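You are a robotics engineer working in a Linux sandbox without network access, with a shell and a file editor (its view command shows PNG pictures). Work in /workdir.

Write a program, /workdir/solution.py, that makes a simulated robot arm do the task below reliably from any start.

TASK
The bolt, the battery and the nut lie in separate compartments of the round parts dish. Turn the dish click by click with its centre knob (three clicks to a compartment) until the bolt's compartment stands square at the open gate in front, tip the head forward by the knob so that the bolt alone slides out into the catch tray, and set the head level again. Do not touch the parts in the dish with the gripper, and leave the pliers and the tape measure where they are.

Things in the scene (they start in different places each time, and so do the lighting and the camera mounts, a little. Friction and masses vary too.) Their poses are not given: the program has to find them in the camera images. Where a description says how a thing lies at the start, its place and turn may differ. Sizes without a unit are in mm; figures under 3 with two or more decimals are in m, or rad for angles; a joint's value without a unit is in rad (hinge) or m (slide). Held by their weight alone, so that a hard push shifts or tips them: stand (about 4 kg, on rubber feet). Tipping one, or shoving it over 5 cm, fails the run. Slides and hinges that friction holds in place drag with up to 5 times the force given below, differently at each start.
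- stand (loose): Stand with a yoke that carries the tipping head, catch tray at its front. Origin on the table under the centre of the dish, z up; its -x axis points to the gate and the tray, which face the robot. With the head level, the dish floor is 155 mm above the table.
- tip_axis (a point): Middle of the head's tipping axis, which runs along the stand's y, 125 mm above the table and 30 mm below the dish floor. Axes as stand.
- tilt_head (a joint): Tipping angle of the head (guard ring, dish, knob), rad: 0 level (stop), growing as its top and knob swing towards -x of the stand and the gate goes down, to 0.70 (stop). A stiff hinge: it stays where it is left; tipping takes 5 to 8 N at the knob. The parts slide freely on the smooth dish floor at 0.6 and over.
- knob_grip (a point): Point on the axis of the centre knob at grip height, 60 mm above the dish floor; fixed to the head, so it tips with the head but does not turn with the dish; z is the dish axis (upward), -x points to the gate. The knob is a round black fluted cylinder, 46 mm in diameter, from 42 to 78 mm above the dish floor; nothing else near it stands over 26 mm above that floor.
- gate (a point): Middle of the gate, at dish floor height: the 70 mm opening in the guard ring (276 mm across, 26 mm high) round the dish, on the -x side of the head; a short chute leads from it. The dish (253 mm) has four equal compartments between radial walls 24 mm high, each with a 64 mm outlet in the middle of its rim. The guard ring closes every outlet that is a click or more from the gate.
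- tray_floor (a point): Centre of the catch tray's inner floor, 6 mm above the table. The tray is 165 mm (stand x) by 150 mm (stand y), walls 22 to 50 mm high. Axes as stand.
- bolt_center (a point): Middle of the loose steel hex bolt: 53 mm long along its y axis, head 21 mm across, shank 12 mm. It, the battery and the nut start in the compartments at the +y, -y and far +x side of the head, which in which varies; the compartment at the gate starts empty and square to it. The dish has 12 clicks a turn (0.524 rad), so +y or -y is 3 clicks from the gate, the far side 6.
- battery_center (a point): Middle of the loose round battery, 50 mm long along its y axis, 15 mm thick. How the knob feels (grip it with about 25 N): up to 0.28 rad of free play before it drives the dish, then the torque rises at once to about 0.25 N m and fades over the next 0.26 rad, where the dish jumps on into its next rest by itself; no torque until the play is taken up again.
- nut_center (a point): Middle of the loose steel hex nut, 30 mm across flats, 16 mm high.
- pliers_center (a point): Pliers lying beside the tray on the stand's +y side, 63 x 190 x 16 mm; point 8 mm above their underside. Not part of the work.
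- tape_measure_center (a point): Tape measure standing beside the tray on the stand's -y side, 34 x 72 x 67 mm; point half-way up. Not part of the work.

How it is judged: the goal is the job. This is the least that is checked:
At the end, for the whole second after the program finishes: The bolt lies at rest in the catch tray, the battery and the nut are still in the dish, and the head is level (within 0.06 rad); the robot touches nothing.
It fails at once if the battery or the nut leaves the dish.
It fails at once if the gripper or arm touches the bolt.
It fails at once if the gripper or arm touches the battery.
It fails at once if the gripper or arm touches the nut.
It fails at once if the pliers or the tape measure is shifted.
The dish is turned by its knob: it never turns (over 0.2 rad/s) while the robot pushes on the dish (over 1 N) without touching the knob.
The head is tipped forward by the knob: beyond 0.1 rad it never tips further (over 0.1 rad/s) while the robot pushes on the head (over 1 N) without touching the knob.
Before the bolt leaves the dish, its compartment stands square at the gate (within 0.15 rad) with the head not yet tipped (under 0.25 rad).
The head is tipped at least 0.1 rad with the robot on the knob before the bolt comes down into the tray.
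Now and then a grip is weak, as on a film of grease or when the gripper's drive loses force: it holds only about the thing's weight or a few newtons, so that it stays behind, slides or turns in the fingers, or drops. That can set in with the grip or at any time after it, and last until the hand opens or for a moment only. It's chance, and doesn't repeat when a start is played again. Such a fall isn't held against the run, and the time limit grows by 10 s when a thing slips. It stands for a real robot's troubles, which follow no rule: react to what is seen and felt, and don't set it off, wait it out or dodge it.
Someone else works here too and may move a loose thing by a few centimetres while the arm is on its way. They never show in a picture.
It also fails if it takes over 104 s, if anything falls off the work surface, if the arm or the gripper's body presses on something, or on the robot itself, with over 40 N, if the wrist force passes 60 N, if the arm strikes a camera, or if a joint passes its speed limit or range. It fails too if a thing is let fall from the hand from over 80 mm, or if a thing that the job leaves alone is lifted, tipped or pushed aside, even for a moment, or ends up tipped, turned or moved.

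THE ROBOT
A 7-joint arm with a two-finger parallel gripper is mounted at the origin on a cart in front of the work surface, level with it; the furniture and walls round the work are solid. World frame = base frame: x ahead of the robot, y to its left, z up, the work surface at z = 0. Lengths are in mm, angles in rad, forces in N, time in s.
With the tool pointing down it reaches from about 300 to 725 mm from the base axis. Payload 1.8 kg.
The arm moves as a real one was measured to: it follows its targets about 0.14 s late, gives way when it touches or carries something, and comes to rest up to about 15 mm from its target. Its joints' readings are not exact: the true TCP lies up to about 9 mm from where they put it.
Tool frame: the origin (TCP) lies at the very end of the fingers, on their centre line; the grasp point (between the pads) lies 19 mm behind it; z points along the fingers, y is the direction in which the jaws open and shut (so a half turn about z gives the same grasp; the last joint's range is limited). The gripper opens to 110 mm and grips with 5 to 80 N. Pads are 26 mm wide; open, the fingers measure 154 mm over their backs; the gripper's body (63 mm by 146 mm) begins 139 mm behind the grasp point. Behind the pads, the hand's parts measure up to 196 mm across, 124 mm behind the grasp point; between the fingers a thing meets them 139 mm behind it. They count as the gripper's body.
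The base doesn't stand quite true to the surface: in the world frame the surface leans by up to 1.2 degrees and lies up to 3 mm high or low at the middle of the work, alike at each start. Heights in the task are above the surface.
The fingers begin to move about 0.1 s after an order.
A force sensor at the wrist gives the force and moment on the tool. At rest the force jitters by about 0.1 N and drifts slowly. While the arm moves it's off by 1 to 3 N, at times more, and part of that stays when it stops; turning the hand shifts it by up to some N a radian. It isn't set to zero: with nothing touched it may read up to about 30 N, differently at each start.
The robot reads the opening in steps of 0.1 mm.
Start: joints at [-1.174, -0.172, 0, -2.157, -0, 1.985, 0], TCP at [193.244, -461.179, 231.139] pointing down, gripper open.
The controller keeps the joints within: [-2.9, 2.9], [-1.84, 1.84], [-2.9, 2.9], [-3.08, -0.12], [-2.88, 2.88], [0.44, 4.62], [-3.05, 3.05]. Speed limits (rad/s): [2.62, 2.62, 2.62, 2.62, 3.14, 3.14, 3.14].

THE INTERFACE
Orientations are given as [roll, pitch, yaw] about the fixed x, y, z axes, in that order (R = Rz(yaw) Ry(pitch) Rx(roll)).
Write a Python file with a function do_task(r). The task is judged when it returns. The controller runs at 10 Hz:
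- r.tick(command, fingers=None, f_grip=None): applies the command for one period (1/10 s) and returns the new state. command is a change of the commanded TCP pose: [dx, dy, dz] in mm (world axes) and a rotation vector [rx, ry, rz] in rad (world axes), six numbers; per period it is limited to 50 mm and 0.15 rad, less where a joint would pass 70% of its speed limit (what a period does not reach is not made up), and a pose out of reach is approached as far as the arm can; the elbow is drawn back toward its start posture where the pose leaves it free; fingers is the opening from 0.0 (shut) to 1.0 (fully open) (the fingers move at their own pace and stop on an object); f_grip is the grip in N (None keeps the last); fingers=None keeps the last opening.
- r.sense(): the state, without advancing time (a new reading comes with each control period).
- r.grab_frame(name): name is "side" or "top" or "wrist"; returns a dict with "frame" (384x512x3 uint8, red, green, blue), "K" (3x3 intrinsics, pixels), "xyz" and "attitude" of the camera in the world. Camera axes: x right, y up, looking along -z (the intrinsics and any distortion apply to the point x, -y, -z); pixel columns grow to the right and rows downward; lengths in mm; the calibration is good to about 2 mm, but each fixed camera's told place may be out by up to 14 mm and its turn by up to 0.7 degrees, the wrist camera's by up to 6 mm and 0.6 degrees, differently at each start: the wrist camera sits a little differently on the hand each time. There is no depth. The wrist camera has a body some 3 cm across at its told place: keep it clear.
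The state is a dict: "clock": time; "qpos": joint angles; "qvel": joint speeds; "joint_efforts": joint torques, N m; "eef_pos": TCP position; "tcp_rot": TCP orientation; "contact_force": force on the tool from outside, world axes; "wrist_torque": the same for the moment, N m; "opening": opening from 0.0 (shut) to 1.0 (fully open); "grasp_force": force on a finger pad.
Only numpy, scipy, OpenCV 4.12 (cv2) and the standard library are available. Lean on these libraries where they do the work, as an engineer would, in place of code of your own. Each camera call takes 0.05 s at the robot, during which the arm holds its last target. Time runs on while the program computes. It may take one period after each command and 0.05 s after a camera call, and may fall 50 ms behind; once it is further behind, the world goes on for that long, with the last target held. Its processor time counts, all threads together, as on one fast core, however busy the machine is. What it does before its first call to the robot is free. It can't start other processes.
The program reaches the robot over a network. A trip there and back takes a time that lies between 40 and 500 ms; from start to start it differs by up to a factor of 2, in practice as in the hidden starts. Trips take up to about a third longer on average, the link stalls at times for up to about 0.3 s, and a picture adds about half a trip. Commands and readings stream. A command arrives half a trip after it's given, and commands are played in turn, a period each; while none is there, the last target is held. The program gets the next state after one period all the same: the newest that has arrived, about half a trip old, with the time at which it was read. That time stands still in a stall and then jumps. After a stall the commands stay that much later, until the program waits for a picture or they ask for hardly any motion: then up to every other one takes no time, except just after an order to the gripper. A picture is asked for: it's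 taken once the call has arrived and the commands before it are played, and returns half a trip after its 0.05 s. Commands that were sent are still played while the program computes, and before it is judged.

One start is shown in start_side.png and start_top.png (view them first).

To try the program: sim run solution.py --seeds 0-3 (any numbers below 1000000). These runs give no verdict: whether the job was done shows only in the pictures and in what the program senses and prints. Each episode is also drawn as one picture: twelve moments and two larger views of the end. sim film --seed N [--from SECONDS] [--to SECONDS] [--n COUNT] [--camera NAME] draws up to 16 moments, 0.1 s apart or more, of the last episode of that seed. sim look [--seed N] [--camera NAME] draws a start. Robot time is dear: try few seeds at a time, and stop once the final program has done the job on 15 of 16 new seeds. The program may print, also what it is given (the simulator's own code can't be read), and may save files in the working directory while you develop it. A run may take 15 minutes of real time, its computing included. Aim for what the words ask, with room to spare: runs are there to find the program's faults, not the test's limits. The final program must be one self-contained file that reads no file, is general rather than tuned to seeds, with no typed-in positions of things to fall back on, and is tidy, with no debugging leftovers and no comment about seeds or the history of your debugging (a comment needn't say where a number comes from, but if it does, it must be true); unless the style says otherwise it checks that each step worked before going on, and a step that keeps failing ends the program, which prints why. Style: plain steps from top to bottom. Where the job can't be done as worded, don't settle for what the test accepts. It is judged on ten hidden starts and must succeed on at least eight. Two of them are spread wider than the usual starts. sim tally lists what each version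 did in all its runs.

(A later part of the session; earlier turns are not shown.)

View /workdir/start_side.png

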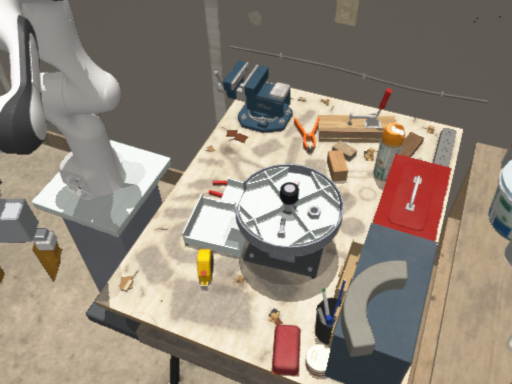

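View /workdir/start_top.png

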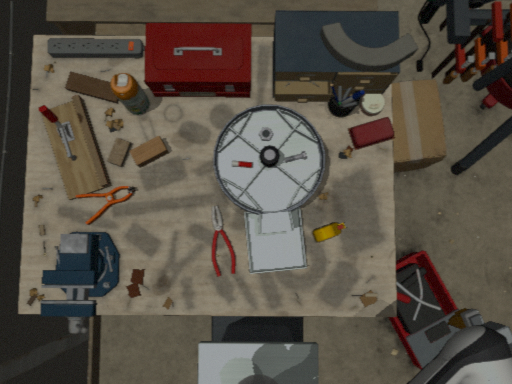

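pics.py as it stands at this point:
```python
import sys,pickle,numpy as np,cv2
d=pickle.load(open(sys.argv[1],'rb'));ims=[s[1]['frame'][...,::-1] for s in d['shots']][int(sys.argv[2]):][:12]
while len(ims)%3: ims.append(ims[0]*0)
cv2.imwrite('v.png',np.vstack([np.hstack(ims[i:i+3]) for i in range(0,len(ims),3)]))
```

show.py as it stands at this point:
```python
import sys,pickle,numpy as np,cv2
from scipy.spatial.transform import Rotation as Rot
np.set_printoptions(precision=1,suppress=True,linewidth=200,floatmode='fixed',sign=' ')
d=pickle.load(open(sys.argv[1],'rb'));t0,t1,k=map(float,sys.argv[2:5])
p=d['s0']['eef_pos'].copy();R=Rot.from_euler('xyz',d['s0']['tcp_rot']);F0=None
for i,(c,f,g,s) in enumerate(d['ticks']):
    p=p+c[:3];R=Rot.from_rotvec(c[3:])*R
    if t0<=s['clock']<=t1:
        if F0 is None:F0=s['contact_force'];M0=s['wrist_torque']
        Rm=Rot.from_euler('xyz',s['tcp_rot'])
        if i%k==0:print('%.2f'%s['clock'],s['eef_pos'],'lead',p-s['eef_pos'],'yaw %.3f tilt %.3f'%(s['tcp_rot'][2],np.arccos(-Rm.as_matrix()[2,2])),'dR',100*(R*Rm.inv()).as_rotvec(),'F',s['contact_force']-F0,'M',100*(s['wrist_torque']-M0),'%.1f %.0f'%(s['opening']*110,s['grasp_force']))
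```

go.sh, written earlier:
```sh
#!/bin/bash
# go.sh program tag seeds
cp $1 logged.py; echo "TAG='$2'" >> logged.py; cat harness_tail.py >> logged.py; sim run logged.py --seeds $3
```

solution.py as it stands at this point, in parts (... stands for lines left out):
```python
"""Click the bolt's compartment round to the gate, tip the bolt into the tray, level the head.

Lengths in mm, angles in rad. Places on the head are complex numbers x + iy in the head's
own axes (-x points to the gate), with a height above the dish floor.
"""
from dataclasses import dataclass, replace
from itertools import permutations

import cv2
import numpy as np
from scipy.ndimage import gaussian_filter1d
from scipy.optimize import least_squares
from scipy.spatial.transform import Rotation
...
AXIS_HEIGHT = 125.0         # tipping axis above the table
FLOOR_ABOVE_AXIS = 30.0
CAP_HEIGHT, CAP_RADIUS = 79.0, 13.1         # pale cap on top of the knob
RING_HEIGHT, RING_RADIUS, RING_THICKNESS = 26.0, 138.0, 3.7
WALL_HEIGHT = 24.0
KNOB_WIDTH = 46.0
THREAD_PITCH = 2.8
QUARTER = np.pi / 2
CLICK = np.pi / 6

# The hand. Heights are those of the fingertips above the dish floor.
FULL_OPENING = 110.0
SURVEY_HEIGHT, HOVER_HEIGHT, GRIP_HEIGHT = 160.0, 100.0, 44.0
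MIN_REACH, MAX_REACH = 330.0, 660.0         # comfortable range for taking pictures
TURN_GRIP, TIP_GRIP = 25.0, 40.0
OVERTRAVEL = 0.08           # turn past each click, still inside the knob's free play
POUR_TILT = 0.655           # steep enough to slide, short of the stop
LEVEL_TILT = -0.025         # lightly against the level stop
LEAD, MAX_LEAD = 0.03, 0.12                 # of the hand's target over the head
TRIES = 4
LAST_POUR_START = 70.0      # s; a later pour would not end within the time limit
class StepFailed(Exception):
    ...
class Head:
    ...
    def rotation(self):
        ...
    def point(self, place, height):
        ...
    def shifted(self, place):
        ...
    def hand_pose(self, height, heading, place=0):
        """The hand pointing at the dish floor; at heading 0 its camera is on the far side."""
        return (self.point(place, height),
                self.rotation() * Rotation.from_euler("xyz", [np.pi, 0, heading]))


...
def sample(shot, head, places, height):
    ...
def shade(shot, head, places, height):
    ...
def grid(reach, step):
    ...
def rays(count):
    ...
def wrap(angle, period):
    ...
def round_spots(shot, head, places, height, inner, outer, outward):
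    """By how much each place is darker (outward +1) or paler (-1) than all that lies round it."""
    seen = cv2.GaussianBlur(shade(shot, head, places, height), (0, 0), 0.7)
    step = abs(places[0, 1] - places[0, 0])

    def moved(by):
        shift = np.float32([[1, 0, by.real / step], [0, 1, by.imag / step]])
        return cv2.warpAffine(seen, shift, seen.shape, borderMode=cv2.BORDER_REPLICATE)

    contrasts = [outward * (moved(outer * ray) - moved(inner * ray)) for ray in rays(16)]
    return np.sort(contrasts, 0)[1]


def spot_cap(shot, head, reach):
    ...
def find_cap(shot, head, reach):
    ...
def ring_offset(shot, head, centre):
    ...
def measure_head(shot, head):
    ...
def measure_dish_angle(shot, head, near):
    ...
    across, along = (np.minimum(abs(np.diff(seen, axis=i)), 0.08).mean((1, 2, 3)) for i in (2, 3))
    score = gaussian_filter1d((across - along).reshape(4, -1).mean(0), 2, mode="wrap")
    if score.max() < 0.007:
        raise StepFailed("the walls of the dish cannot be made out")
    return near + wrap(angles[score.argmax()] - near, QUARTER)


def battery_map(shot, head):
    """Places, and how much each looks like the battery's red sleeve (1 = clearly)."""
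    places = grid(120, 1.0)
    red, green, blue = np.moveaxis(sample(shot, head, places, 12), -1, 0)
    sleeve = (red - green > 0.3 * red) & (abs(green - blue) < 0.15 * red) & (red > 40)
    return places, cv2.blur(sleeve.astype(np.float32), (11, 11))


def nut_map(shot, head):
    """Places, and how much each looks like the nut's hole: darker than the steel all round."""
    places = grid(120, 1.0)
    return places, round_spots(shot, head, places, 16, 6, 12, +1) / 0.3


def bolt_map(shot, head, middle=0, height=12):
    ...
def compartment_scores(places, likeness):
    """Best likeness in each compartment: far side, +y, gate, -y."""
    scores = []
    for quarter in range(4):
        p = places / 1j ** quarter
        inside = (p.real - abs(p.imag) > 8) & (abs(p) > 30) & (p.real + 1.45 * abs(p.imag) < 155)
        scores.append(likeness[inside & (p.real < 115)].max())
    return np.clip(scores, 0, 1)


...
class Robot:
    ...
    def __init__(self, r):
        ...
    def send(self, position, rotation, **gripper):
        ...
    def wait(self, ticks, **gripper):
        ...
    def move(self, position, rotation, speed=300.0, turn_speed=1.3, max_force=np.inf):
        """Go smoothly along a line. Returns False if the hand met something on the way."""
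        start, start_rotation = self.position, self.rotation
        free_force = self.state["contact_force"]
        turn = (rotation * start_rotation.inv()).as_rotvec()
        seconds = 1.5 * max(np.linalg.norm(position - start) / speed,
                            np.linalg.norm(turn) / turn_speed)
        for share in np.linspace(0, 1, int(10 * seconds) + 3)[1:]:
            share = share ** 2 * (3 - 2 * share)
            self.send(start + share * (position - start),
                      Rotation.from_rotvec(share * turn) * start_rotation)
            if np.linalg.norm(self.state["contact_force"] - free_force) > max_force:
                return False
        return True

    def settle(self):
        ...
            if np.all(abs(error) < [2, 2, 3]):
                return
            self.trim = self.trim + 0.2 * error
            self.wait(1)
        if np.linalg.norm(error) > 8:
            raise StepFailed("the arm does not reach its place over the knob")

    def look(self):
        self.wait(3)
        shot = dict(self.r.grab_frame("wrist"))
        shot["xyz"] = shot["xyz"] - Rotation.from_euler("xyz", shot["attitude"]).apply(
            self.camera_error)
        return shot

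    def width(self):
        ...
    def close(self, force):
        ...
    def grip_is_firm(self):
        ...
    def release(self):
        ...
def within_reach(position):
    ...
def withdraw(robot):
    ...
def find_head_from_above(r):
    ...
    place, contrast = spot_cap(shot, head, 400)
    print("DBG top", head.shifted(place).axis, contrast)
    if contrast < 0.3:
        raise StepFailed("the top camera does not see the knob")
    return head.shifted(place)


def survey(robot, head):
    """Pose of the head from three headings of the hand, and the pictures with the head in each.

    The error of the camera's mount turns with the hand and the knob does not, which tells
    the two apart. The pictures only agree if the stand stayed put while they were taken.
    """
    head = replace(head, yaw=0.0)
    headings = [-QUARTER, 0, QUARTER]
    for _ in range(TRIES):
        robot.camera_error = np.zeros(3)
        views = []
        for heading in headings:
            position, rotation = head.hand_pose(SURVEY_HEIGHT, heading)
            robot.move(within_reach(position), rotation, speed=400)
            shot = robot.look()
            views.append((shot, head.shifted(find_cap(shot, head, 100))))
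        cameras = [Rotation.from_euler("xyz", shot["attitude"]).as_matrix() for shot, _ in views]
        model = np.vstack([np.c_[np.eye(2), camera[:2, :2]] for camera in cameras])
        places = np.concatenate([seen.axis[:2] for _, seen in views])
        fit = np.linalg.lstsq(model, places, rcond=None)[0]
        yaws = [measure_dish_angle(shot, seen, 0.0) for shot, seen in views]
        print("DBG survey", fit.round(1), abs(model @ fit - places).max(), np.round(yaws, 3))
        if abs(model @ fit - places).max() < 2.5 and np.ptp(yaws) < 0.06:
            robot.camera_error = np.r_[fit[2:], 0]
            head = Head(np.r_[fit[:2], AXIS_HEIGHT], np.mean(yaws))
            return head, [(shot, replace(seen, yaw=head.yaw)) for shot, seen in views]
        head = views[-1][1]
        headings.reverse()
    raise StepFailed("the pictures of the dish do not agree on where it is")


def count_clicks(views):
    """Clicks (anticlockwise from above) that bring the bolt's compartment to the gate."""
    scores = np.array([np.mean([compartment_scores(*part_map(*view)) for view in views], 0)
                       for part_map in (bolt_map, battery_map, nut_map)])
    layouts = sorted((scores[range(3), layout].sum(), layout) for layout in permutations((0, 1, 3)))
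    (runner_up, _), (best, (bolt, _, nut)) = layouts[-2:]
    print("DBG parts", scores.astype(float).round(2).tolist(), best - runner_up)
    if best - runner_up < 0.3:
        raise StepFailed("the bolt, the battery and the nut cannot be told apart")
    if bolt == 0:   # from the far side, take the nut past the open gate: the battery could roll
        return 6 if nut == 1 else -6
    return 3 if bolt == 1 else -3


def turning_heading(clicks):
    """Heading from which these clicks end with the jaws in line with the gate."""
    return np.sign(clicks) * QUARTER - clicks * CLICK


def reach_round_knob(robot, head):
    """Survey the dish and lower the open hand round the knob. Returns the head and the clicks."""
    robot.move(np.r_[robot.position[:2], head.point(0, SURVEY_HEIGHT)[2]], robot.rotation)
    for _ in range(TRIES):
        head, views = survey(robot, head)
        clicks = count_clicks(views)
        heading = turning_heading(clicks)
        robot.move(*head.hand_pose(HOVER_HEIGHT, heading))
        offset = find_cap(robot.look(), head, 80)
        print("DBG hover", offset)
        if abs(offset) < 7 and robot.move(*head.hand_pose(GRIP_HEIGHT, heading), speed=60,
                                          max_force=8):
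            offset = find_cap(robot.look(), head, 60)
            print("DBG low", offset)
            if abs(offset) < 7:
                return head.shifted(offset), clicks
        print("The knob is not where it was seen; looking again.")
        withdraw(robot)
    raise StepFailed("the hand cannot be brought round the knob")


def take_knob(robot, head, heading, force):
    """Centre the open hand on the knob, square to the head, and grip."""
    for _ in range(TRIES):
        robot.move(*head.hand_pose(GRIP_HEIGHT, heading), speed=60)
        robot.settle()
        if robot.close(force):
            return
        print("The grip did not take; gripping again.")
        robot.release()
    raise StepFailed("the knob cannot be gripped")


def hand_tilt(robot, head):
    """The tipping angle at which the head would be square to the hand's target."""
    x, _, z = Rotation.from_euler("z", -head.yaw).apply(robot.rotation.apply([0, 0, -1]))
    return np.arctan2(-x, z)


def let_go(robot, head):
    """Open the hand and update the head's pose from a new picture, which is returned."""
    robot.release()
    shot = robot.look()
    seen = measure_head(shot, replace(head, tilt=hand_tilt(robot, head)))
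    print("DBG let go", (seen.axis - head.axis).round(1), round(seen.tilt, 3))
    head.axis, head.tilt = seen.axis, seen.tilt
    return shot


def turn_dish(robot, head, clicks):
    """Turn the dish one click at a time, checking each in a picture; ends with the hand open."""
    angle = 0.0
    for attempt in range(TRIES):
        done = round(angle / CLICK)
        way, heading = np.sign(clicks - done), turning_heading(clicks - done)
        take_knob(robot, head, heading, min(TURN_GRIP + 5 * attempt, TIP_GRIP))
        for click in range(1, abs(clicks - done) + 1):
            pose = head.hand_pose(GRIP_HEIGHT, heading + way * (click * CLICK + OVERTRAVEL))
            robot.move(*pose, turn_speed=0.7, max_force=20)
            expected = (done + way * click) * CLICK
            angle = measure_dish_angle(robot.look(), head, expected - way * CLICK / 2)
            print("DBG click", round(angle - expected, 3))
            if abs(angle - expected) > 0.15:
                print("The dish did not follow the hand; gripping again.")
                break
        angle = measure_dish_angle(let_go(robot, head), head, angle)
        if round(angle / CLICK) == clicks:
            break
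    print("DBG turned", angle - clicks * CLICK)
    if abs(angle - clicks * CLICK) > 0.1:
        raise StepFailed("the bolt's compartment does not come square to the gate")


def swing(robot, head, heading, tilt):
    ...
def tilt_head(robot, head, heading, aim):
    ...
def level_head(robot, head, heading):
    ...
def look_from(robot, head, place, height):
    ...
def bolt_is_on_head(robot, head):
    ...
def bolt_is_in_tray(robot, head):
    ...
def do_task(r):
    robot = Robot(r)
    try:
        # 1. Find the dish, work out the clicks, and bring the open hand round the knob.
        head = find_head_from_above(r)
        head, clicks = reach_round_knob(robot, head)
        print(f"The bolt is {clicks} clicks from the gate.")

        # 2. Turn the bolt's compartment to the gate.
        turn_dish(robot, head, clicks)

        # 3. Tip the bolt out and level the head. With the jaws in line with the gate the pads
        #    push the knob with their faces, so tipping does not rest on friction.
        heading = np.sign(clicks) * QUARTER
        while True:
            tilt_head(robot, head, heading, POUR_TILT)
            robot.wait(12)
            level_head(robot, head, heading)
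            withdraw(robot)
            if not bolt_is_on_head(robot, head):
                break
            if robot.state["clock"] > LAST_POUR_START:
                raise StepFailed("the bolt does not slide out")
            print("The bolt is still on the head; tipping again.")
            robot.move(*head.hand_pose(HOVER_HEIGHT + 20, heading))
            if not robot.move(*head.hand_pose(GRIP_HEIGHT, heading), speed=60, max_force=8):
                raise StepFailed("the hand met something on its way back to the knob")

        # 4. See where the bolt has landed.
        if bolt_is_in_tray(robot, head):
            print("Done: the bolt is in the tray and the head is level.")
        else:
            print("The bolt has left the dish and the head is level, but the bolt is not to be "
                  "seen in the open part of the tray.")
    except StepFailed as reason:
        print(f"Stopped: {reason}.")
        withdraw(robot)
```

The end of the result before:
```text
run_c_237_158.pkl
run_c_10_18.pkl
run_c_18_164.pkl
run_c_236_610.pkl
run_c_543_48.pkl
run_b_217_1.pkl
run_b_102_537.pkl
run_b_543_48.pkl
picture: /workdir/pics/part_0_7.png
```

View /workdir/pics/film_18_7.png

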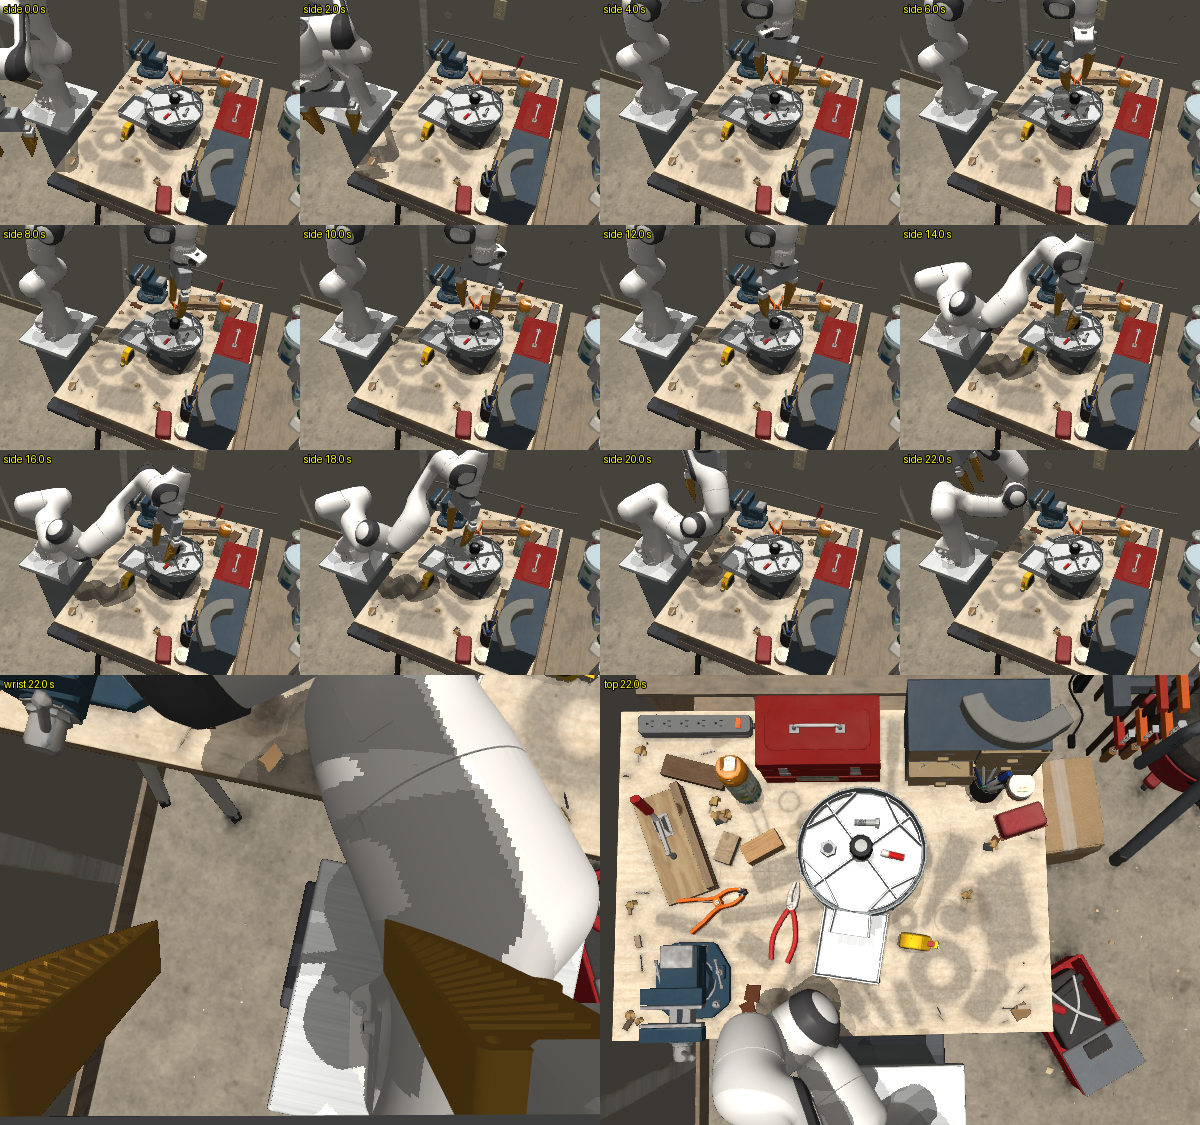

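```bash
cd /workdir; python3 pics.py data/run_c_10_18.pkl 0
```

View /workdir/v.png

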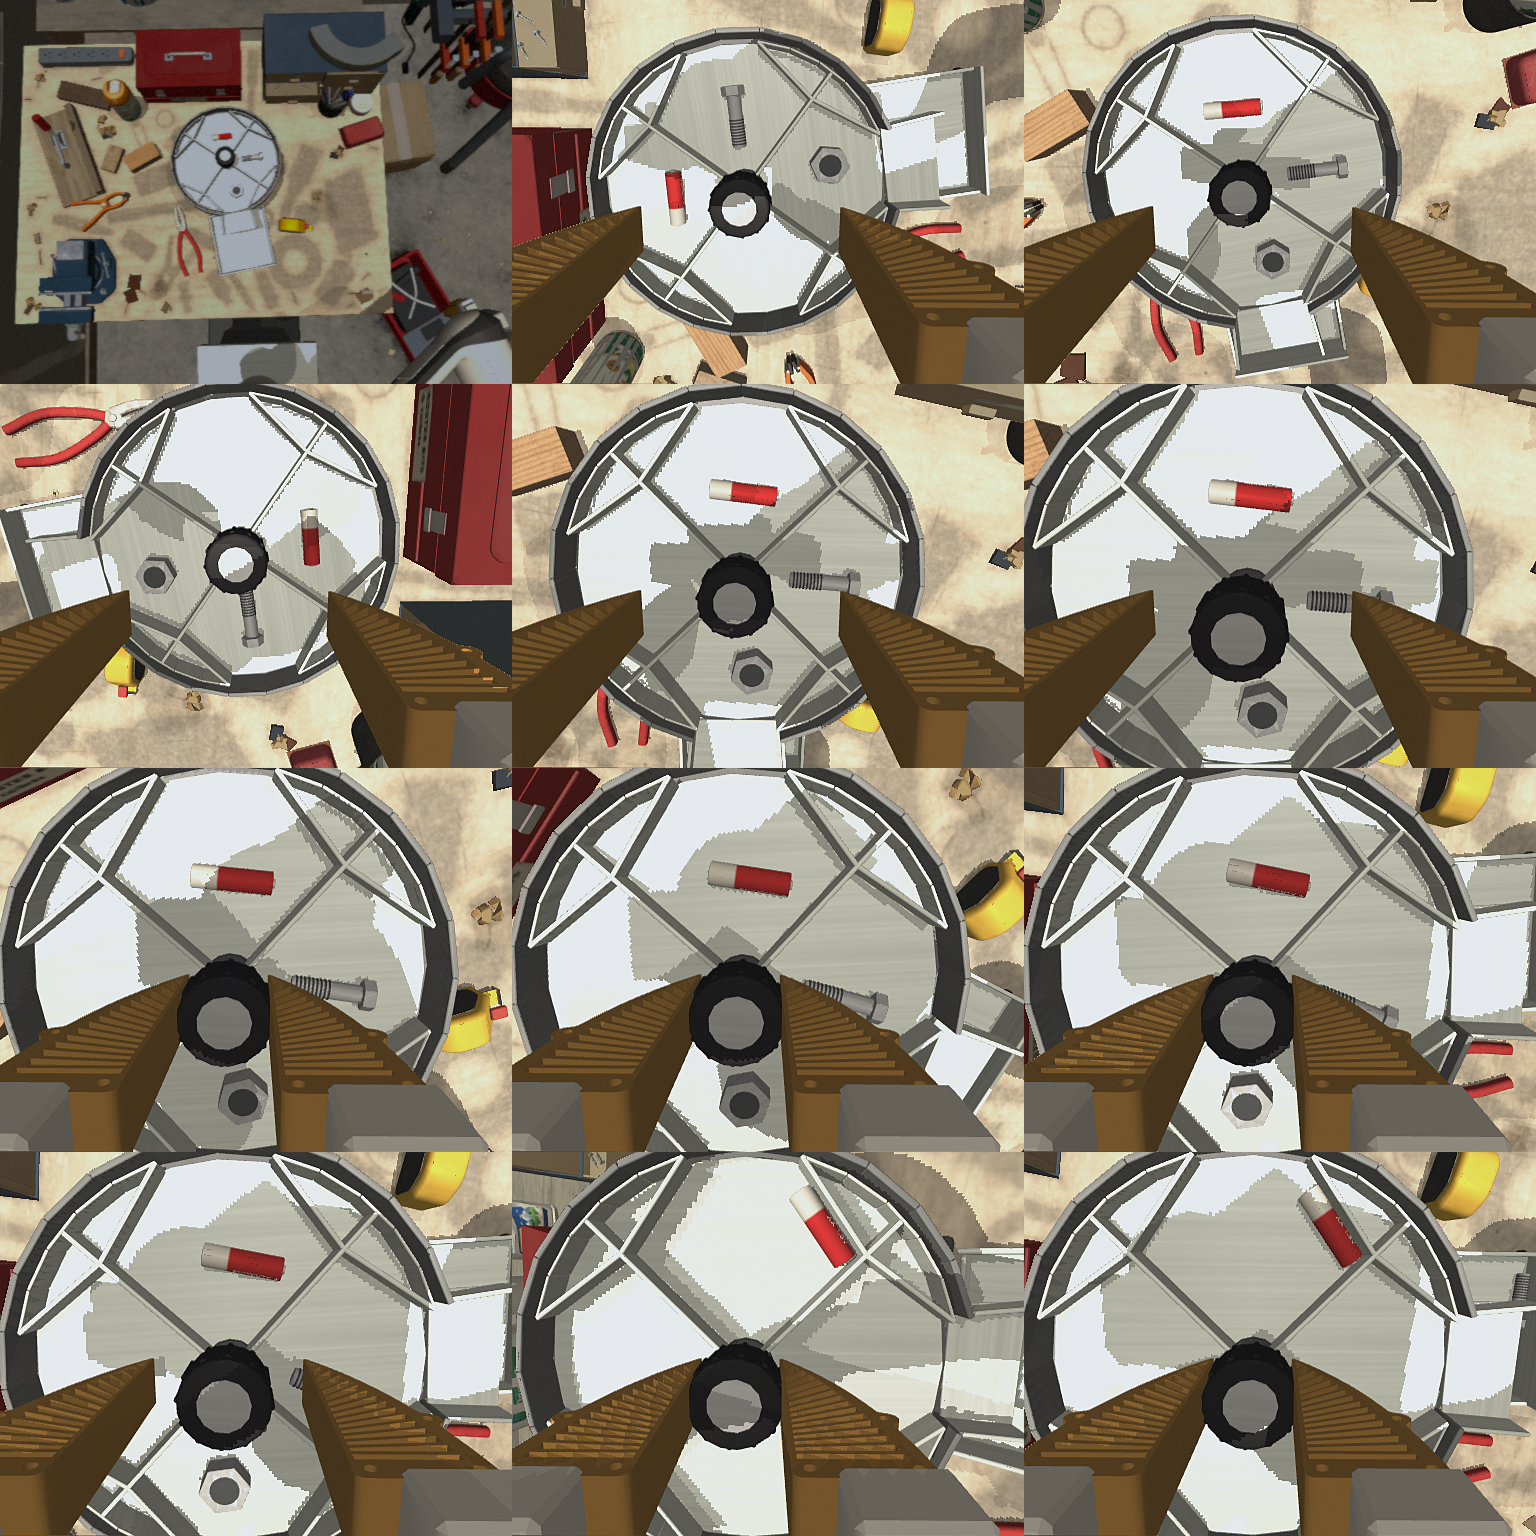

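```bash
cd /workdir; python3 - <<'E'
s=open('solution.py').read()
def between(a,b,new):
    global s
    i=s.index(a);j=s.index(b,i);s=s[:i]+new+s[j:]
def rep(a,b):
    global s
    assert s.count(a)==1,a
    s=s.replace(a,b)
rep("import permutations","import product")
rep("CLICK = np.pi / 6\n","CLICK = np.pi / 6\n")
rep("FULL_OPENING = 110.0\n",'POINTING_DOWN = Rotation.from_euler("x", np.pi)\nFULL_OPENING = 110.0\n')
rep('self.rotation() * Rotation.from_euler("xyz", [np.pi, 0, heading]))','self.rotation() * Rotation.from_euler("z", heading) * POINTING_DOWN)')
between('        """Go smoothly along','            if np.linalg.norm(self.state["contact_force"] - free','''        """Go smoothly along a line. Returns False if the hand met something on the way.

        Turns are counted from the hand pointing down, so that it never goes round through
        the back, where the last joint's range ends.
        """
        start, free_force = self.position, self.state["contact_force"]
        first, last = ((r * POINTING_DOWN.inv()).as_rotvec() for r in (self.rotation, rotation))
        seconds = 1.5 * max(np.linalg.norm(position - start) / speed,
                            np.linalg.norm(last - first) / turn_speed)
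        for share in np.linspace(0, 1, int(10 * seconds) + 3)[1:]:
            share = share ** 2 * (3 - 2 * share)
            self.send(start + share * (position - start),
                      Rotation.from_rotvec(first + share * (last - first)) * POINTING_DOWN)
''')
rep("def battery_map",'''def gate_contrasts(shot, head):
    """For each click round the head: how much the dark guard ring is broken on the -x side."""
    arc = np.exp(1j * np.radians(np.r_[-26:-18:2, -10:11:2, 20:28:2]))
    seen = shade(shot, head, -(RING_RADIUS - RING_THICKNESS) * rays(12)[:, None] * arc, 18)
    left, gap, right = (np.median(part, axis=1) for part in np.split(seen, [4, -4], axis=1))
    return gap - np.maximum(left, right)


def battery_map''')
rep('''    seen = cv2.GaussianBlur(shade(shot, head, places, height), (0, 0), 0.7)
    step = abs(places[0, 1] - places[0, 0])
''','''    step = abs(places[0, 1] - places[0, 0])
    seen = cv2.GaussianBlur(shade(shot, head, places, height), (0, 0), 1.2 / step)
''')
rep("round_spots(shot, head, places, 16, 6, 12, +1) / 0.3","round_spots(shot, head, places, 16, 5, 12, +1) / 0.3")
rep('"""Best likeness in each compartment: far side, +y, gate, -y."""','"""Best likeness in each compartment, anticlockwise from the one on the +x axis."""')
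between("def survey","def take_knob",'''def survey(robot, head):
    """Three pictures of the dish, each with a head whose x axis halves a compartment.

    The hand turns between them. The error of the camera's mount turns with it and the knob
    does not, which tells the two apart. The pictures agree only if the stand stayed put.
    """
    head = replace(head, yaw=0.0)
    headings = [-QUARTER, 0, QUARTER]
    for _ in range(TRIES):
        robot.camera_error = np.zeros(3)
        shots, heads, yaws = [], [], []
        for heading in headings:
            position, rotation = head.hand_pose(SURVEY_HEIGHT, heading)
            robot.move(within_reach(position), rotation, speed=400)
            shots.append(robot.look())
            heads.append(head.shifted(find_cap(shots[-1], head, 100)))
            yaws.append(measure_dish_angle(shots[-1], heads[-1], yaws[0] if yaws else 0.0))
        cameras = [Rotation.from_euler("xyz", shot["attitude"]).as_matrix() for shot in shots]
        model = np.vstack([np.c_[np.eye(2), camera[:2, :2]] for camera in cameras])
        places = np.concatenate([seen.axis[:2] for seen in heads])
        fit = np.linalg.lstsq(model, places, rcond=None)[0]
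        print("DBG survey", fit.round(1), abs(model @ fit - places).max(), np.round(yaws, 3))
        if abs(model @ fit - places).max() < 2.5 and np.ptp(yaws) < 0.06:
            robot.camera_error = np.r_[fit[2:], 0]
            dish = Head(np.r_[fit[:2], AXIS_HEIGHT], np.mean(yaws))
            return [(robot.corrected(shot), dish) for shot in shots]
        head = heads[-1]
        headings.reverse()
    raise StepFailed("the pictures of the dish do not agree on where it is")


def find_gate(views):
    """The head with the stand's yaw, and how many clicks the dish is turned from square."""
    contrasts = np.sort([gate_contrasts(*view) for view in views], 0)[1:].mean(0)
    print("DBG gate", contrasts.round(2))
    if contrasts.max() < 0.15:
        raise StepFailed("the gate cannot be made out")
    clicks = int(wrap(contrasts.argmax(), 12))
    dish = views[0][1]
    return replace(dish, yaw=dish.yaw + clicks * CLICK), -clicks


def count_clicks(views, dish_clicks):
    """Clicks (anticlockwise from above) that bring the bolt's compartment to the gate."""
    scores = np.array([np.mean([compartment_scores(*part_map(*view)) for view in views], 0)
                       for part_map in (bolt_map, battery_map, nut_map)])

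    def support(layout):
        return scores[range(3), layout].sum() + 0.5 * len(set(layout))

    layouts = sorted(product(range(4), repeat=3), key=support, reverse=True)
    rival = next(layout for layout in layouts if layout[0] != layouts[0][0])
    print("DBG parts", scores.astype(float).round(2).tolist(), support(layouts[0]) - support(rival))
    if support(layouts[0]) - support(rival) < 0.2:
        raise StepFailed("the bolt cannot be told from the other parts")
    bolt, battery, nut = (int(wrap(6 - dish_clicks - 3 * quarter, 12)) for quarter in layouts[0])
    if bolt in (battery, nut):
        raise StepFailed("the bolt shares its compartment, so it cannot be tipped out alone")
    if abs(bolt) == 6:      # either way round: keep the battery, which rolls, away from the gate
        return -6 if battery == 3 or (battery == 0 and nut == 3) else 6
    return bolt


def tipping_heading(clicks):
    """Heading with the jaws in line with the gate, at which turning by these clicks ends."""
    return QUARTER if clicks >= 0 else -QUARTER


def turning_heading(clicks):
    return tipping_heading(clicks) - clicks * CLICK


def reach_round_knob(robot, head):
    """Survey the dish and lower the open hand round the knob.

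    Returns the head, the clicks at which the dish stands, and the clicks to turn it by.
    """
    robot.move(np.r_[robot.position[:2], head.point(0, SURVEY_HEIGHT)[2]], robot.rotation)
    for _ in range(TRIES):
        views = survey(robot, head)
        head, dish_clicks = find_gate(views)
        clicks = count_clicks(views, dish_clicks)
        heading = turning_heading(clicks)
        robot.move(*head.hand_pose(HOVER_HEIGHT, heading))
        offset = find_cap(robot.look(), head, 80)
        print("DBG hover", offset)
        if abs(offset) < 7 and robot.move(*head.hand_pose(GRIP_HEIGHT, heading), speed=60,
                                          max_force=8):
            offset = find_cap(robot.look(), head, 60)
            print("DBG low", offset)
            if abs(offset) < 7:
                return head.shifted(offset), dish_clicks, clicks
        print("The knob is not where it was seen; looking again.")
        withdraw(robot)
    raise StepFailed("the hand cannot be brought round the knob")


''')
between("    def look(self)","    def width",'''    def corrected(self, shot):
        camera = Rotation.from_euler("xyz", shot["attitude"])
        return {**shot, "xyz": shot["xyz"] - camera.apply(self.camera_error)}

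    def look(self):
        self.wait(3)
        return self.corrected(self.r.grab_frame("wrist"))

''')
between("def turn_dish","def swing",'''def turn_dish(robot, head, start, goal):
    """Turn the dish from one click to another, checking every click in a picture."""
    angle = start * CLICK
    for attempt in range(TRIES):
        at = round(angle / CLICK)
        if at == goal:
            break
        way, heading = np.sign(goal - at), turning_heading(goal - at)
        take_knob(robot, head, heading, TURN_GRIP + 5 * attempt)
        for click in range(1, abs(goal - at) + 1):
            pose = head.hand_pose(GRIP_HEIGHT, heading + way * (click * CLICK + OVERTRAVEL))
            unhindered = robot.move(*pose, turn_speed=0.7, max_force=20)
            expected = (at + way * click) * CLICK
            angle = measure_dish_angle(robot.look(), head, expected - way * CLICK / 2)
            print("DBG click", round(angle - expected, 3))
            if not unhindered or abs(angle - expected) > 0.15:
                print("The dish did not follow the hand; gripping again.")
                break
        angle = measure_dish_angle(let_go(robot, head), head, angle)
    print("DBG turned", angle - goal * CLICK)
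    if abs(angle - goal * CLICK) > 0.1:
        raise StepFailed("the bolt's compartment does not come square to the gate")


''')
rep("head, clicks = reach_round_knob(robot, head)","head, dish_clicks, clicks = reach_round_knob(robot, head)")
rep("turn_dish(robot, head, clicks)","turn_dish(robot, head, dish_clicks, dish_clicks + clicks)")
rep("heading = np.sign(clicks) * QUARTER","heading = tipping_heading(clicks)")
open('solution.py','w').write(s)
E
cat > t9.py <<'E'
import pickle,glob,numpy as np,time,sys
from solution import *
np.set_printoptions(suppress=True,linewidth=200)
class R:
    def __init__(s,f):s.f=f
    def grab_frame(s,n):return s.f
class Fake(Robot):
    def __init__(s,shots):s.shots=list(shots)
    def move(s,*a,**k):pass
    def look(s):return s.shots.pop(0)
for f in sorted(glob.glob(sys.argv[1])):
    d=pickle.load(open(f,'rb'));h=find_head_from_above(R(d['shots'][0][1]))
    v=survey(Fake([s[1] for s in d['shots'][1:4]]),h);hh,k=find_gate(v);print(f,hh.yaw,k,count_clicks(v,k))
    v2=[(s,replace(x,yaw=x.yaw+QUARTER)) for s,x in v]
    import io,contextlib
    with contextlib.redirect_stdout(io.StringIO()): hh,k=find_gate(v2);c=count_clicks(v2,k)
    print('   rotated',hh.yaw,k,c)
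E
python3 t9.py 'data/run_[abc]*' | grep -v 'top\|survey'
```

```text
DBG gate [ 1.02 -0.57 -0.   -0.01 -0.05  0.01  0.01 -0.01 -0.01  0.01 -0.01 -0.53]
DBG parts [[0.24, 0.1, 0.15, 1.0], [0.0, 1.0, 0.0, 0.0], [1.0, 0.26, 0.05, 0.57]] 0.8510616
data/run_a_240_457.pkl -0.28507044449240704 0 -3
   rotated -0.28507044449240704 3 -3
DBG gate [ 0.87 -0.43 -0.03 -0.03 -0.05 -0.03  0.01 -0.04 -0.02 -0.05 -0.03 -0.73]
DBG parts [[0.13, 0.98, 0.15, 0.29], [1.0, 0.0, 0.0, 0.0], [0.13, 0.25, 0.11, 1.0]] 0.82821774
data/run_a_66_439.pkl 0.2763437982324355 0 3
   rotated 0.2763437982324355 3 3
DBG gate [ 1.41 -1.4  -0.07 -0.01 -0.1  -0.01 -0.16  0.04 -0.1   0.2  -0.19 -0.81]
DBG parts [[0.29, 0.11, 0.13, 1.0], [0.0, 1.0, 0.0, 0.0], [1.0, 0.2, 0.28, 0.37]] 0.8699603
data/run_b_102_537.pkl -0.1338085759862319 0 -3
   rotated -0.13380857598623197 3 -3
DBG gate [ 1.23 -1.04 -0.22  0.21 -0.   -0.14  0.04 -0.08 -0.07  0.02 -0.03 -0.69]
DBG parts [[0.14, 0.31, 0.27, 0.99], [1.0, 0.0, 0.0, 0.0], [0.16, 1.0, 0.26, 0.77]] 0.7235832
data/run_b_18_164.pkl -0.253072741539178 0 -3
   rotated -0.253072741539178 3 -3
DBG gate [ 1.17 -1.15 -0.03 -0.03 -0.01  0.02  0.   -0.04  0.02 -0.01 -0.01 -1.15]
DBG parts [[1.0, 0.38, 0.07, 0.12], [0.0, 0.0, 0.0, 1.0], [0.4, 0.78, 0.05, 0.39]] 0.9261646
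data/run_b_217_1.pkl 0.055268759646487066 0 6
   rotated 0.05526875964648714 3 6
DBG gate [ 0.8  -0.65 -0.02  0.01 -0.   -0.06 -0.68 -0.17 -0.14 -0.03  0.01 -0.38]
DBG parts [[0.13, 0.9, 0.07, 0.26], [1.0, 0.0, 0.0, 0.0], [0.39, 0.5, 0.09, 0.89]] 0.8282356
data/run_b_543_48.pkl -0.24725497736586335 0 3
   rotated -0.24725497736586344 3 3
DBG gate [ 1.36 -1.25 -0.03  0.03 -0.07  0.05  0.02 -0.01 -0.06  0.07 -0.05 -1.  ]
DBG parts [[0.14, 0.1, 0.29, 1.0], [1.0, 0.0, 0.0, 0.0], [0.43, 0.21, 1.0, 0.5]] 0.8996203
data/run_c_10_18.pkl 0.17162404311277576 0 -3
   rotated 0.1716240431127758 3 -3
DBG gate [ 1.21 -1.01 -0.16 -0.05  0.01 -0.18  0.04 -0.09 -0.05  0.02 -0.04 -0.65]
DBG parts [[0.17, 0.3, 0.24, 0.98], [1.0, 0.0, 0.0, 0.0], [0.19, 1.0, 0.24, 0.77]] 0.7491689
data/run_c_18_164.pkl -0.2501638594525207 0 -3
   rotated -0.2501638594525206 3 -3
DBG gate [ 0.99 -0.97 -0.    0.01 -0.   -0.01 -0.05 -0.01  0.05 -0.1  -0.04 -0.81]
DBG parts [[0.32, 0.26, 0.13, 1.0], [1.0, 0.0, 0.0, 0.0], [0.32, 1.0, 0.22, 0.27]] 0.86766434
data/run_c_236_610.pkl -0.06981317007977328 0 -3
   rotated -0.06981317007977328 3 -3
DBG gate [ 0.69 -0.41 -0.04 -0.01  0.01 -0.04  0.03 -0.04 -0.03  0.   -0.04 -0.63]
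DBG parts [[0.26, 0.89, 0.11, 0.12], [0.0, 0.0, 0.0, 1.0], [1.0, 0.25, 0.05, 0.11]] 0.78156376
data/run_c_237_158.pkl 0.16580627893946132 0 3
   rotated 0.1658062789394612 3 3
DBG gate [ 0.83 -0.64 -0.05  0.01 -0.   -0.06 -0.63 -0.06 -0.14 -0.08  0.03 -0.41]
DBG parts [[0.12, 0.85, 0.09, 0.26], [1.0, 0.0, 0.0, 0.0], [0.4, 0.47, 0.11, 1.0]] 0.7583399
data/run_c_543_48.pkl -0.24725497736586335 0 3
   rotated -0.24725497736586344 3 3
```

```bash
cd /workdir; ./go.sh solution.py d 7,10,11,12,13,14 | grep -v 'DBG top\|DBG gate\|DBG hover\|drawn'
```

```text
seed 7: ran (52.48 s, 0.99 s of it while the program computed)
  peaks (forces smoothed over 0.04 s; joint_speed as a share of its limit): {'wrist_N': 9.1, 'joint_speed': 0.39}
  printed:
    DBG survey [ 6.279e+02  6.570e+01 -4.000e-01 -2.000e+00] 0.06071444518875069 [-0.157 -0.157 -0.157]
    DBG parts [[1.0, 0.32, 0.13, 0.18], [0.0, 0.0, 0.0, 1.0], [0.66, 1.0, 0.22, 0.48]] 0.8669512
    DBG low (-0.14024145628705342+0.06332968433677397j)
    The bolt is 6 clicks from the gate.
    DBG click -0.0
    DBG click 0.0
    DBG click 0.0
    DBG click 0.0
    DBG click 0.0
    DBG click 0.0
    DBG let go [-0.5 -0.5  0. ] 0.002
    DBG turned 0.0
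    DBG tilt 0.655 0.03 0.661 37.025
    DBG tilt -0.025 0.03 0.001 43.0
    DBG let go [-0.7  0.2  0.2] -0.001
    DBG on head 0.3495377
    DBG in tray 0.29313123
    The bolt has left the dish and the head is level, but the bolt is not to be seen in the open part of the tray.
    end 51.1 /workdir/data/run_d_128_428.pkl
seed 10: ran (47.25 s, 1.0 s of it while the program computed)
  peaks (forces smoothed over 0.04 s; joint_speed as a share of its limit): {'wrist_N': 9.23, 'joint_speed': 0.37}
  printed:
    DBG survey [629.8   5.2  -3.4  -2.9] 0.05546810679243208 [-0.209 -0.209 -0.209]
    DBG parts [[0.16, 0.17, 0.13, 1.0], [1.0, 0.0, 0.0, 0.0], [0.11, 1.0, 0.06, 0.36]] 0.8733258
    DBG low (-0.5146190139657589-0.7650904173257472j)
    The bolt is -3 clicks from the gate.
    DBG click 0.017
    DBG click 0.009
    DBG click 0.009
    DBG let go [-0.3  0.8  0. ] 0.002
    DBG turned 2.220446049250313e-16
    DBG tilt 0.655 0.03 0.661 31.425
    DBG tilt -0.025 0.03 0.001 37.5333
    DBG let go [-0.  -0.2  0.2] 0.004
    DBG on head 0.21347128
    DBG in tray 0.24821103
    The bolt has left the dish and the head is level, but the bolt is not to be seen in the open part of the tray.
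    end 45.9 /workdir/data/run_d_156_794.pkl
seed 11: ran (50.73 s, 0.97 s of it while the program computed)
  peaks (forces smoothed over 0.04 s; joint_speed as a share of its limit): {'wrist_N': 8.83, 'joint_speed': 0.37}
  printed:
    DBG survey [565.7  56.3   4.2  -4.8] 0.09786124802602103 [-0.279 -0.288 -0.279]
    DBG parts [[1.0, 0.2, 0.14, 0.2], [0.0, 1.0, 0.0, 0.0], [0.6, 0.31, 0.08, 1.0]] 0.85557985
    DBG low (-1.6398131401664915-0.2754330443265326j)
    The bolt is -6 clicks from the gate.
    DBG click -0.0
    DBG click 0.009
    DBG click 0.009
    DBG click 0.009
    DBG click 0.009
    DBG click 0.009
    DBG let go [ 0.9 -0.2  0. ] -0.008
    DBG turned 0.0
    DBG tilt 0.655 0.03 0.643 34.875
    DBG tilt -0.025 0.03 -0.014 40.9417
    DBG let go [-0.5  0.1  0.1] -0.01
    DBG on head 0.23964699
    DBG in tray 2.1399012
    Done: the bolt is in the tray and the head is level.
    end 49.3 /workdir/data/run_d_358_230.pkl
seed 12: ran (47.25 s, 0.95 s of it while the program computed)
  peaks (forces smoothed over 0.04 s; joint_speed as a share of its limit): {'wrist_N': 7.93, 'joint_speed': 0.39}
  printed:
    DBG survey [ 6.109e+02  1.243e+02 -5.000e-01  2.000e-01] 0.08562258668678169 [-0.192 -0.201 -0.201]
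    DBG parts [[0.15, 1.0, 0.09, 0.29], [1.0, 0.0, 0.0, 0.0], [0.41, 0.43, 0.11, 0.96]] 0.9132178
    DBG low (-1.9700049309119119-0.3791808570103812j)
    The bolt is 3 clicks from the gate.
    DBG click 0.009
    DBG click 0.009
    DBG click 0.0
    DBG let go [ 1.5 -1.6  0. ] -0.003
    DBG turned 0.0
    DBG tilt 0.655 0.03 0.647 31.0667
    DBG tilt -0.025 0.03 -0.008 37.175
    DBG let go [-0.8  0.4  0.2] -0.006
    DBG on head 0.110990405
    DBG in tray 2.3965423
    Done: the bolt is in the tray and the head is level.
    end 45.9 /workdir/data/run_d_193_595.pkl
seed 13: ran (50.03 s, 0.99 s of it while the program computed)
  peaks (forces smoothed over 0.04 s; joint_speed as a share of its limit): {'wrist_N': 7.77, 'joint_speed': 0.39}
  printed:
    DBG survey [ 6.371e+02  1.166e+02  4.700e+00 -3.000e-01] 0.07433860515936885 [-0.14  -0.148 -0.14 ]
    DBG parts [[0.21, 0.97, 0.11, 0.12], [0.0, 0.0, 0.0, 1.0], [0.8, 0.43, 0.06, 0.11]] 0.86175585
    DBG low (-2.1958114081886575+0.696681387454228j)
    The bolt is 3 clicks from the gate.
    DBG click -0.192
    The dish did not follow the hand; gripping again.
    DBG let go [ 0.9 -1.6  0. ] 0.006
    DBG click 0.0
    DBG click 0.0
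    DBG let go [ 0.9 -1.4  0. ] 0.003
    DBG turned 0.0
    DBG tilt 0.655 0.03 0.657 34.3417
    DBG tilt -0.025 0.03 0.001 40.3417
    DBG let go [-0.5  0.3  0.2] 0.003
    DBG on head 0.1676541
    DBG in tray 1.7218585
    Done: the bolt is in the tray and the head is level.
    end 48.6 /workdir/data/run_d_119_1044.pkl
seed 14: ran (47.55 s, 0.97 s of it while the program computed)
  peaks (forces smoothed over 0.04 s; joint_speed as a share of its limit): {'wrist_N': 9.53, 'joint_speed': 0.38}
  printed:
    DBG survey [644.6 -35.    1.8  -2.7] 0.023864692397637555 [0.218 0.227 0.218]
    DBG parts [[0.14, 0.3, 0.14, 0.98], [1.0, 0.0, 0.0, 0.0], [0.38, 0.8, 0.04, 0.46]] 0.8374357
    DBG low (-1.3594024703212064-0.09628538768042529j)
    The bolt is -3 clicks from the gate.
    DBG click -0.0
    DBG click -0.009
    DBG click -0.009
    DBG let go [0.8 1.5 0. ] 0.006
    DBG turned -0.008726646259971771
    DBG tilt 0.655 0.03 0.657 31.3083
    DBG tilt -0.025 0.03 0.006 37.4333
    DBG let go [-0.5 -0.2  0.2] 0.003
    DBG on head 0.2846186
    DBG in tray 1.3233949
    Done: the bolt is in the tray and the head is level.
    end 46.1 /workdir/data/run_d_296_224.pkl
6 run
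```

```bash
cd /workdir; python3 - <<'E'
import pickle,cv2,numpy as np
rows=[]
for f in ('128_428','156_794','358_230'):
    a=pickle.load(open('data/run_d_%s.pkl'%f,'rb'))['shots']
    rows.append(np.hstack([s[1]['frame'][...,::-1] for s in (a[-5],a[-2],a[-1])]))
cv2.imwrite('v.png',np.vstack(rows))
E
python3 show.py data/run_d_119_1044.pkl 16 21 2
```

View /workdir/v.png

```text
16.12 [ 639.4  113.2  195.6] lead [-6.2  6.3  4.7] yaw -0.125 tilt 0.016 dR [ 1.4 -0.8 -1.7] F [-0.2 -0.4  0.0] M [-0.2 -1.1  0.1] 110.0 0
16.32 [ 639.3  114.0  195.6] lead [-7.8  7.2  6.1] yaw -0.126 tilt 0.015 dR [ 1.3 -0.8 -1.7] F [-0.1 -0.1 -0.4] M [-1.8 -0.9  0.6] 110.0 0
16.51 [ 638.9  116.1  195.6] lead [-9.1  6.3  7.5] yaw -0.126 tilt 0.015 dR [ 1.2 -0.8 -1.7] F [-0.3  0.2  0.0] M [-0.2 -1.7  0.0] 110.0 0
16.72 [ 638.6  118.2  196.2] lead [-10.3   4.6   8.2] yaw -0.126 tilt 0.013 dR [ 1.1 -0.7 -1.7] F [ 0.3 -0.2 -0.2] M [-0.1 -1.1  0.1] 110.0 0
16.91 [ 637.9  119.1  197.7] lead [-11.0   3.3   7.7] yaw -0.126 tilt 0.012 dR [ 1.0 -0.6 -1.6] F [ 0.7 -0.6  0.3] M [-0.7 -0.2 -0.4] 110.0 0
17.11 [ 636.8  119.1  199.1] lead [-10.9   2.7   6.6] yaw -0.126 tilt 0.011 dR [ 1.0 -0.5 -1.6] F [-0.1 -0.3 -0.5] M [-1.6 -1.3 -0.0] 110.0 0
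17.32 [ 635.3  118.9  199.9] lead [-9.4  3.0  5.8] yaw -0.126 tilt 0.011 dR [ 1.0 -0.5 -1.6] F [ 0.1 -0.2 -0.4] M [-0.7 -0.8 -1.3] 110.0 0
17.52 [ 634.3  118.7  200.1] lead [-8.4  3.2  5.6] yaw -0.126 tilt 0.012 dR [ 1.0 -0.5 -1.6] F [-0.0 -0.2 -0.2] M [-1.7  0.1 -0.8] 68.0 0
17.65 [ 633.9  117.2  200.2] lead [-8.1  4.6  5.6] yaw -0.128 tilt 0.013 dR [ 1.2 -0.6 -1.5] F [ 0.5 -1.3 -0.9] M [ 11.9 -25.5   0.1] 43.6 25
17.92 [ 634.0  117.2  200.2] lead [-8.1  4.6  5.6] yaw -0.128 tilt 0.013 dR [ 1.2 -0.6 -1.5] F [ 0.3 -1.6 -0.4] M [  1.5 -19.6  -0.3] 43.6 25
18.06 [ 634.0  117.3  200.1] lead [-8.1  4.6  5.6] yaw -0.128 tilt 0.013 dR [ 1.2 -0.6 -1.5] F [ 0.6 -1.5 -0.4] M [  0.5 -19.0  -0.1] 43.6 25
18.31 [ 634.0  117.3  200.2] lead [-3.5  2.5  2.2] yaw -0.128 tilt 0.013 dR [ 1.2 -0.6  1.8] F [ 0.2 -1.6 -0.6] M [  0.3 -18.7  -0.4] 43.6 25
18.52 [ 634.0  117.3  200.1] lead [-3.5  2.5  2.2] yaw -0.126 tilt 0.013 dR [ 1.2 -0.5 10.3] F [ 0.2 -1.6 -0.5] M [-3.9 -7.9 -1.1] 43.6 25
18.72 [ 634.0  117.2  200.1] lead [-3.5  2.5  2.2] yaw -0.076 tilt 0.013 dR [ 1.2 -0.5 17.1] F [ 0.0 -2.3 -0.2] M [-25.6   2.9  -0.6] 43.6 25
18.91 [ 634.0  116.9  200.1] lead [-3.6  2.8  2.2] yaw 0.019 tilt 0.013 dR [ 1.2 -0.4 20.4] F [-0.9 -2.9  0.8] M [-34.0  26.2  -2.0] 43.6 25
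19.12 [ 634.1  116.5  200.1] lead [-3.7  3.2  2.3] yaw 0.144 tilt 0.011 dR [ 1.0 -0.5 19.8] F [-1.0 -2.2  1.4] M [-63.5  35.2 -30.7] 43.5 25
19.31 [ 634.2  116.3  200.1] lead [-3.7  3.5  2.3] yaw 0.244 tilt 0.010 dR [ 0.8 -0.6 18.4] F [-1.0 -3.0  2.8] M [-80.5  32.8 -30.3] 43.5 25
19.52 [ 634.2  116.0  200.1] lead [-3.8  3.7  2.3] yaw 0.351 tilt 0.009 dR [ 0.6 -0.7 11.0] F [-1.0 -3.5  1.5] M [-102.3   14.9  -12.3] 43.5 25
19.72 [ 634.2  115.8  200.1] lead [-3.8  3.9  2.2] yaw 0.419 tilt 0.009 dR [ 0.5 -0.7  4.2] F [-0.2 -3.3  0.9] M [-105.6   -2.6   -0.0] 43.5 25
20.22 [ 634.3  115.7  200.1] lead [-3.8  4.0  2.2] yaw 0.443 tilt 0.009 dR [ 0.6 -0.7  1.8] F [ 0.2 -2.9  1.3] M [-104.8  -10.5    2.0] 43.5 25
20.41 [ 634.3  115.8  200.1] lead [-3.8  3.9  2.2] yaw 0.443 tilt 0.009 dR [ 0.6 -0.7  1.8] F [ 0.6 -1.4 -0.1] M [-1.5  0.3  0.3] 48.3 0
20.61 [ 633.3  119.8  199.9] lead [-2.8 -0.1  2.5] yaw 0.449 tilt 0.009 dR [ 0.4 -0.8  1.2] F [ 0.2 -0.4 -0.4] M [-6.6  1.3  2.0] 81.6 0
20.81 [ 633.2  120.5  199.9] lead [-2.7 -0.8  2.5] yaw 0.450 tilt 0.008 dR [ 0.4 -0.8  1.1] F [ 0.5 -0.7 -0.5] M [-8.9  1.4  2.3] 82.4 0
```

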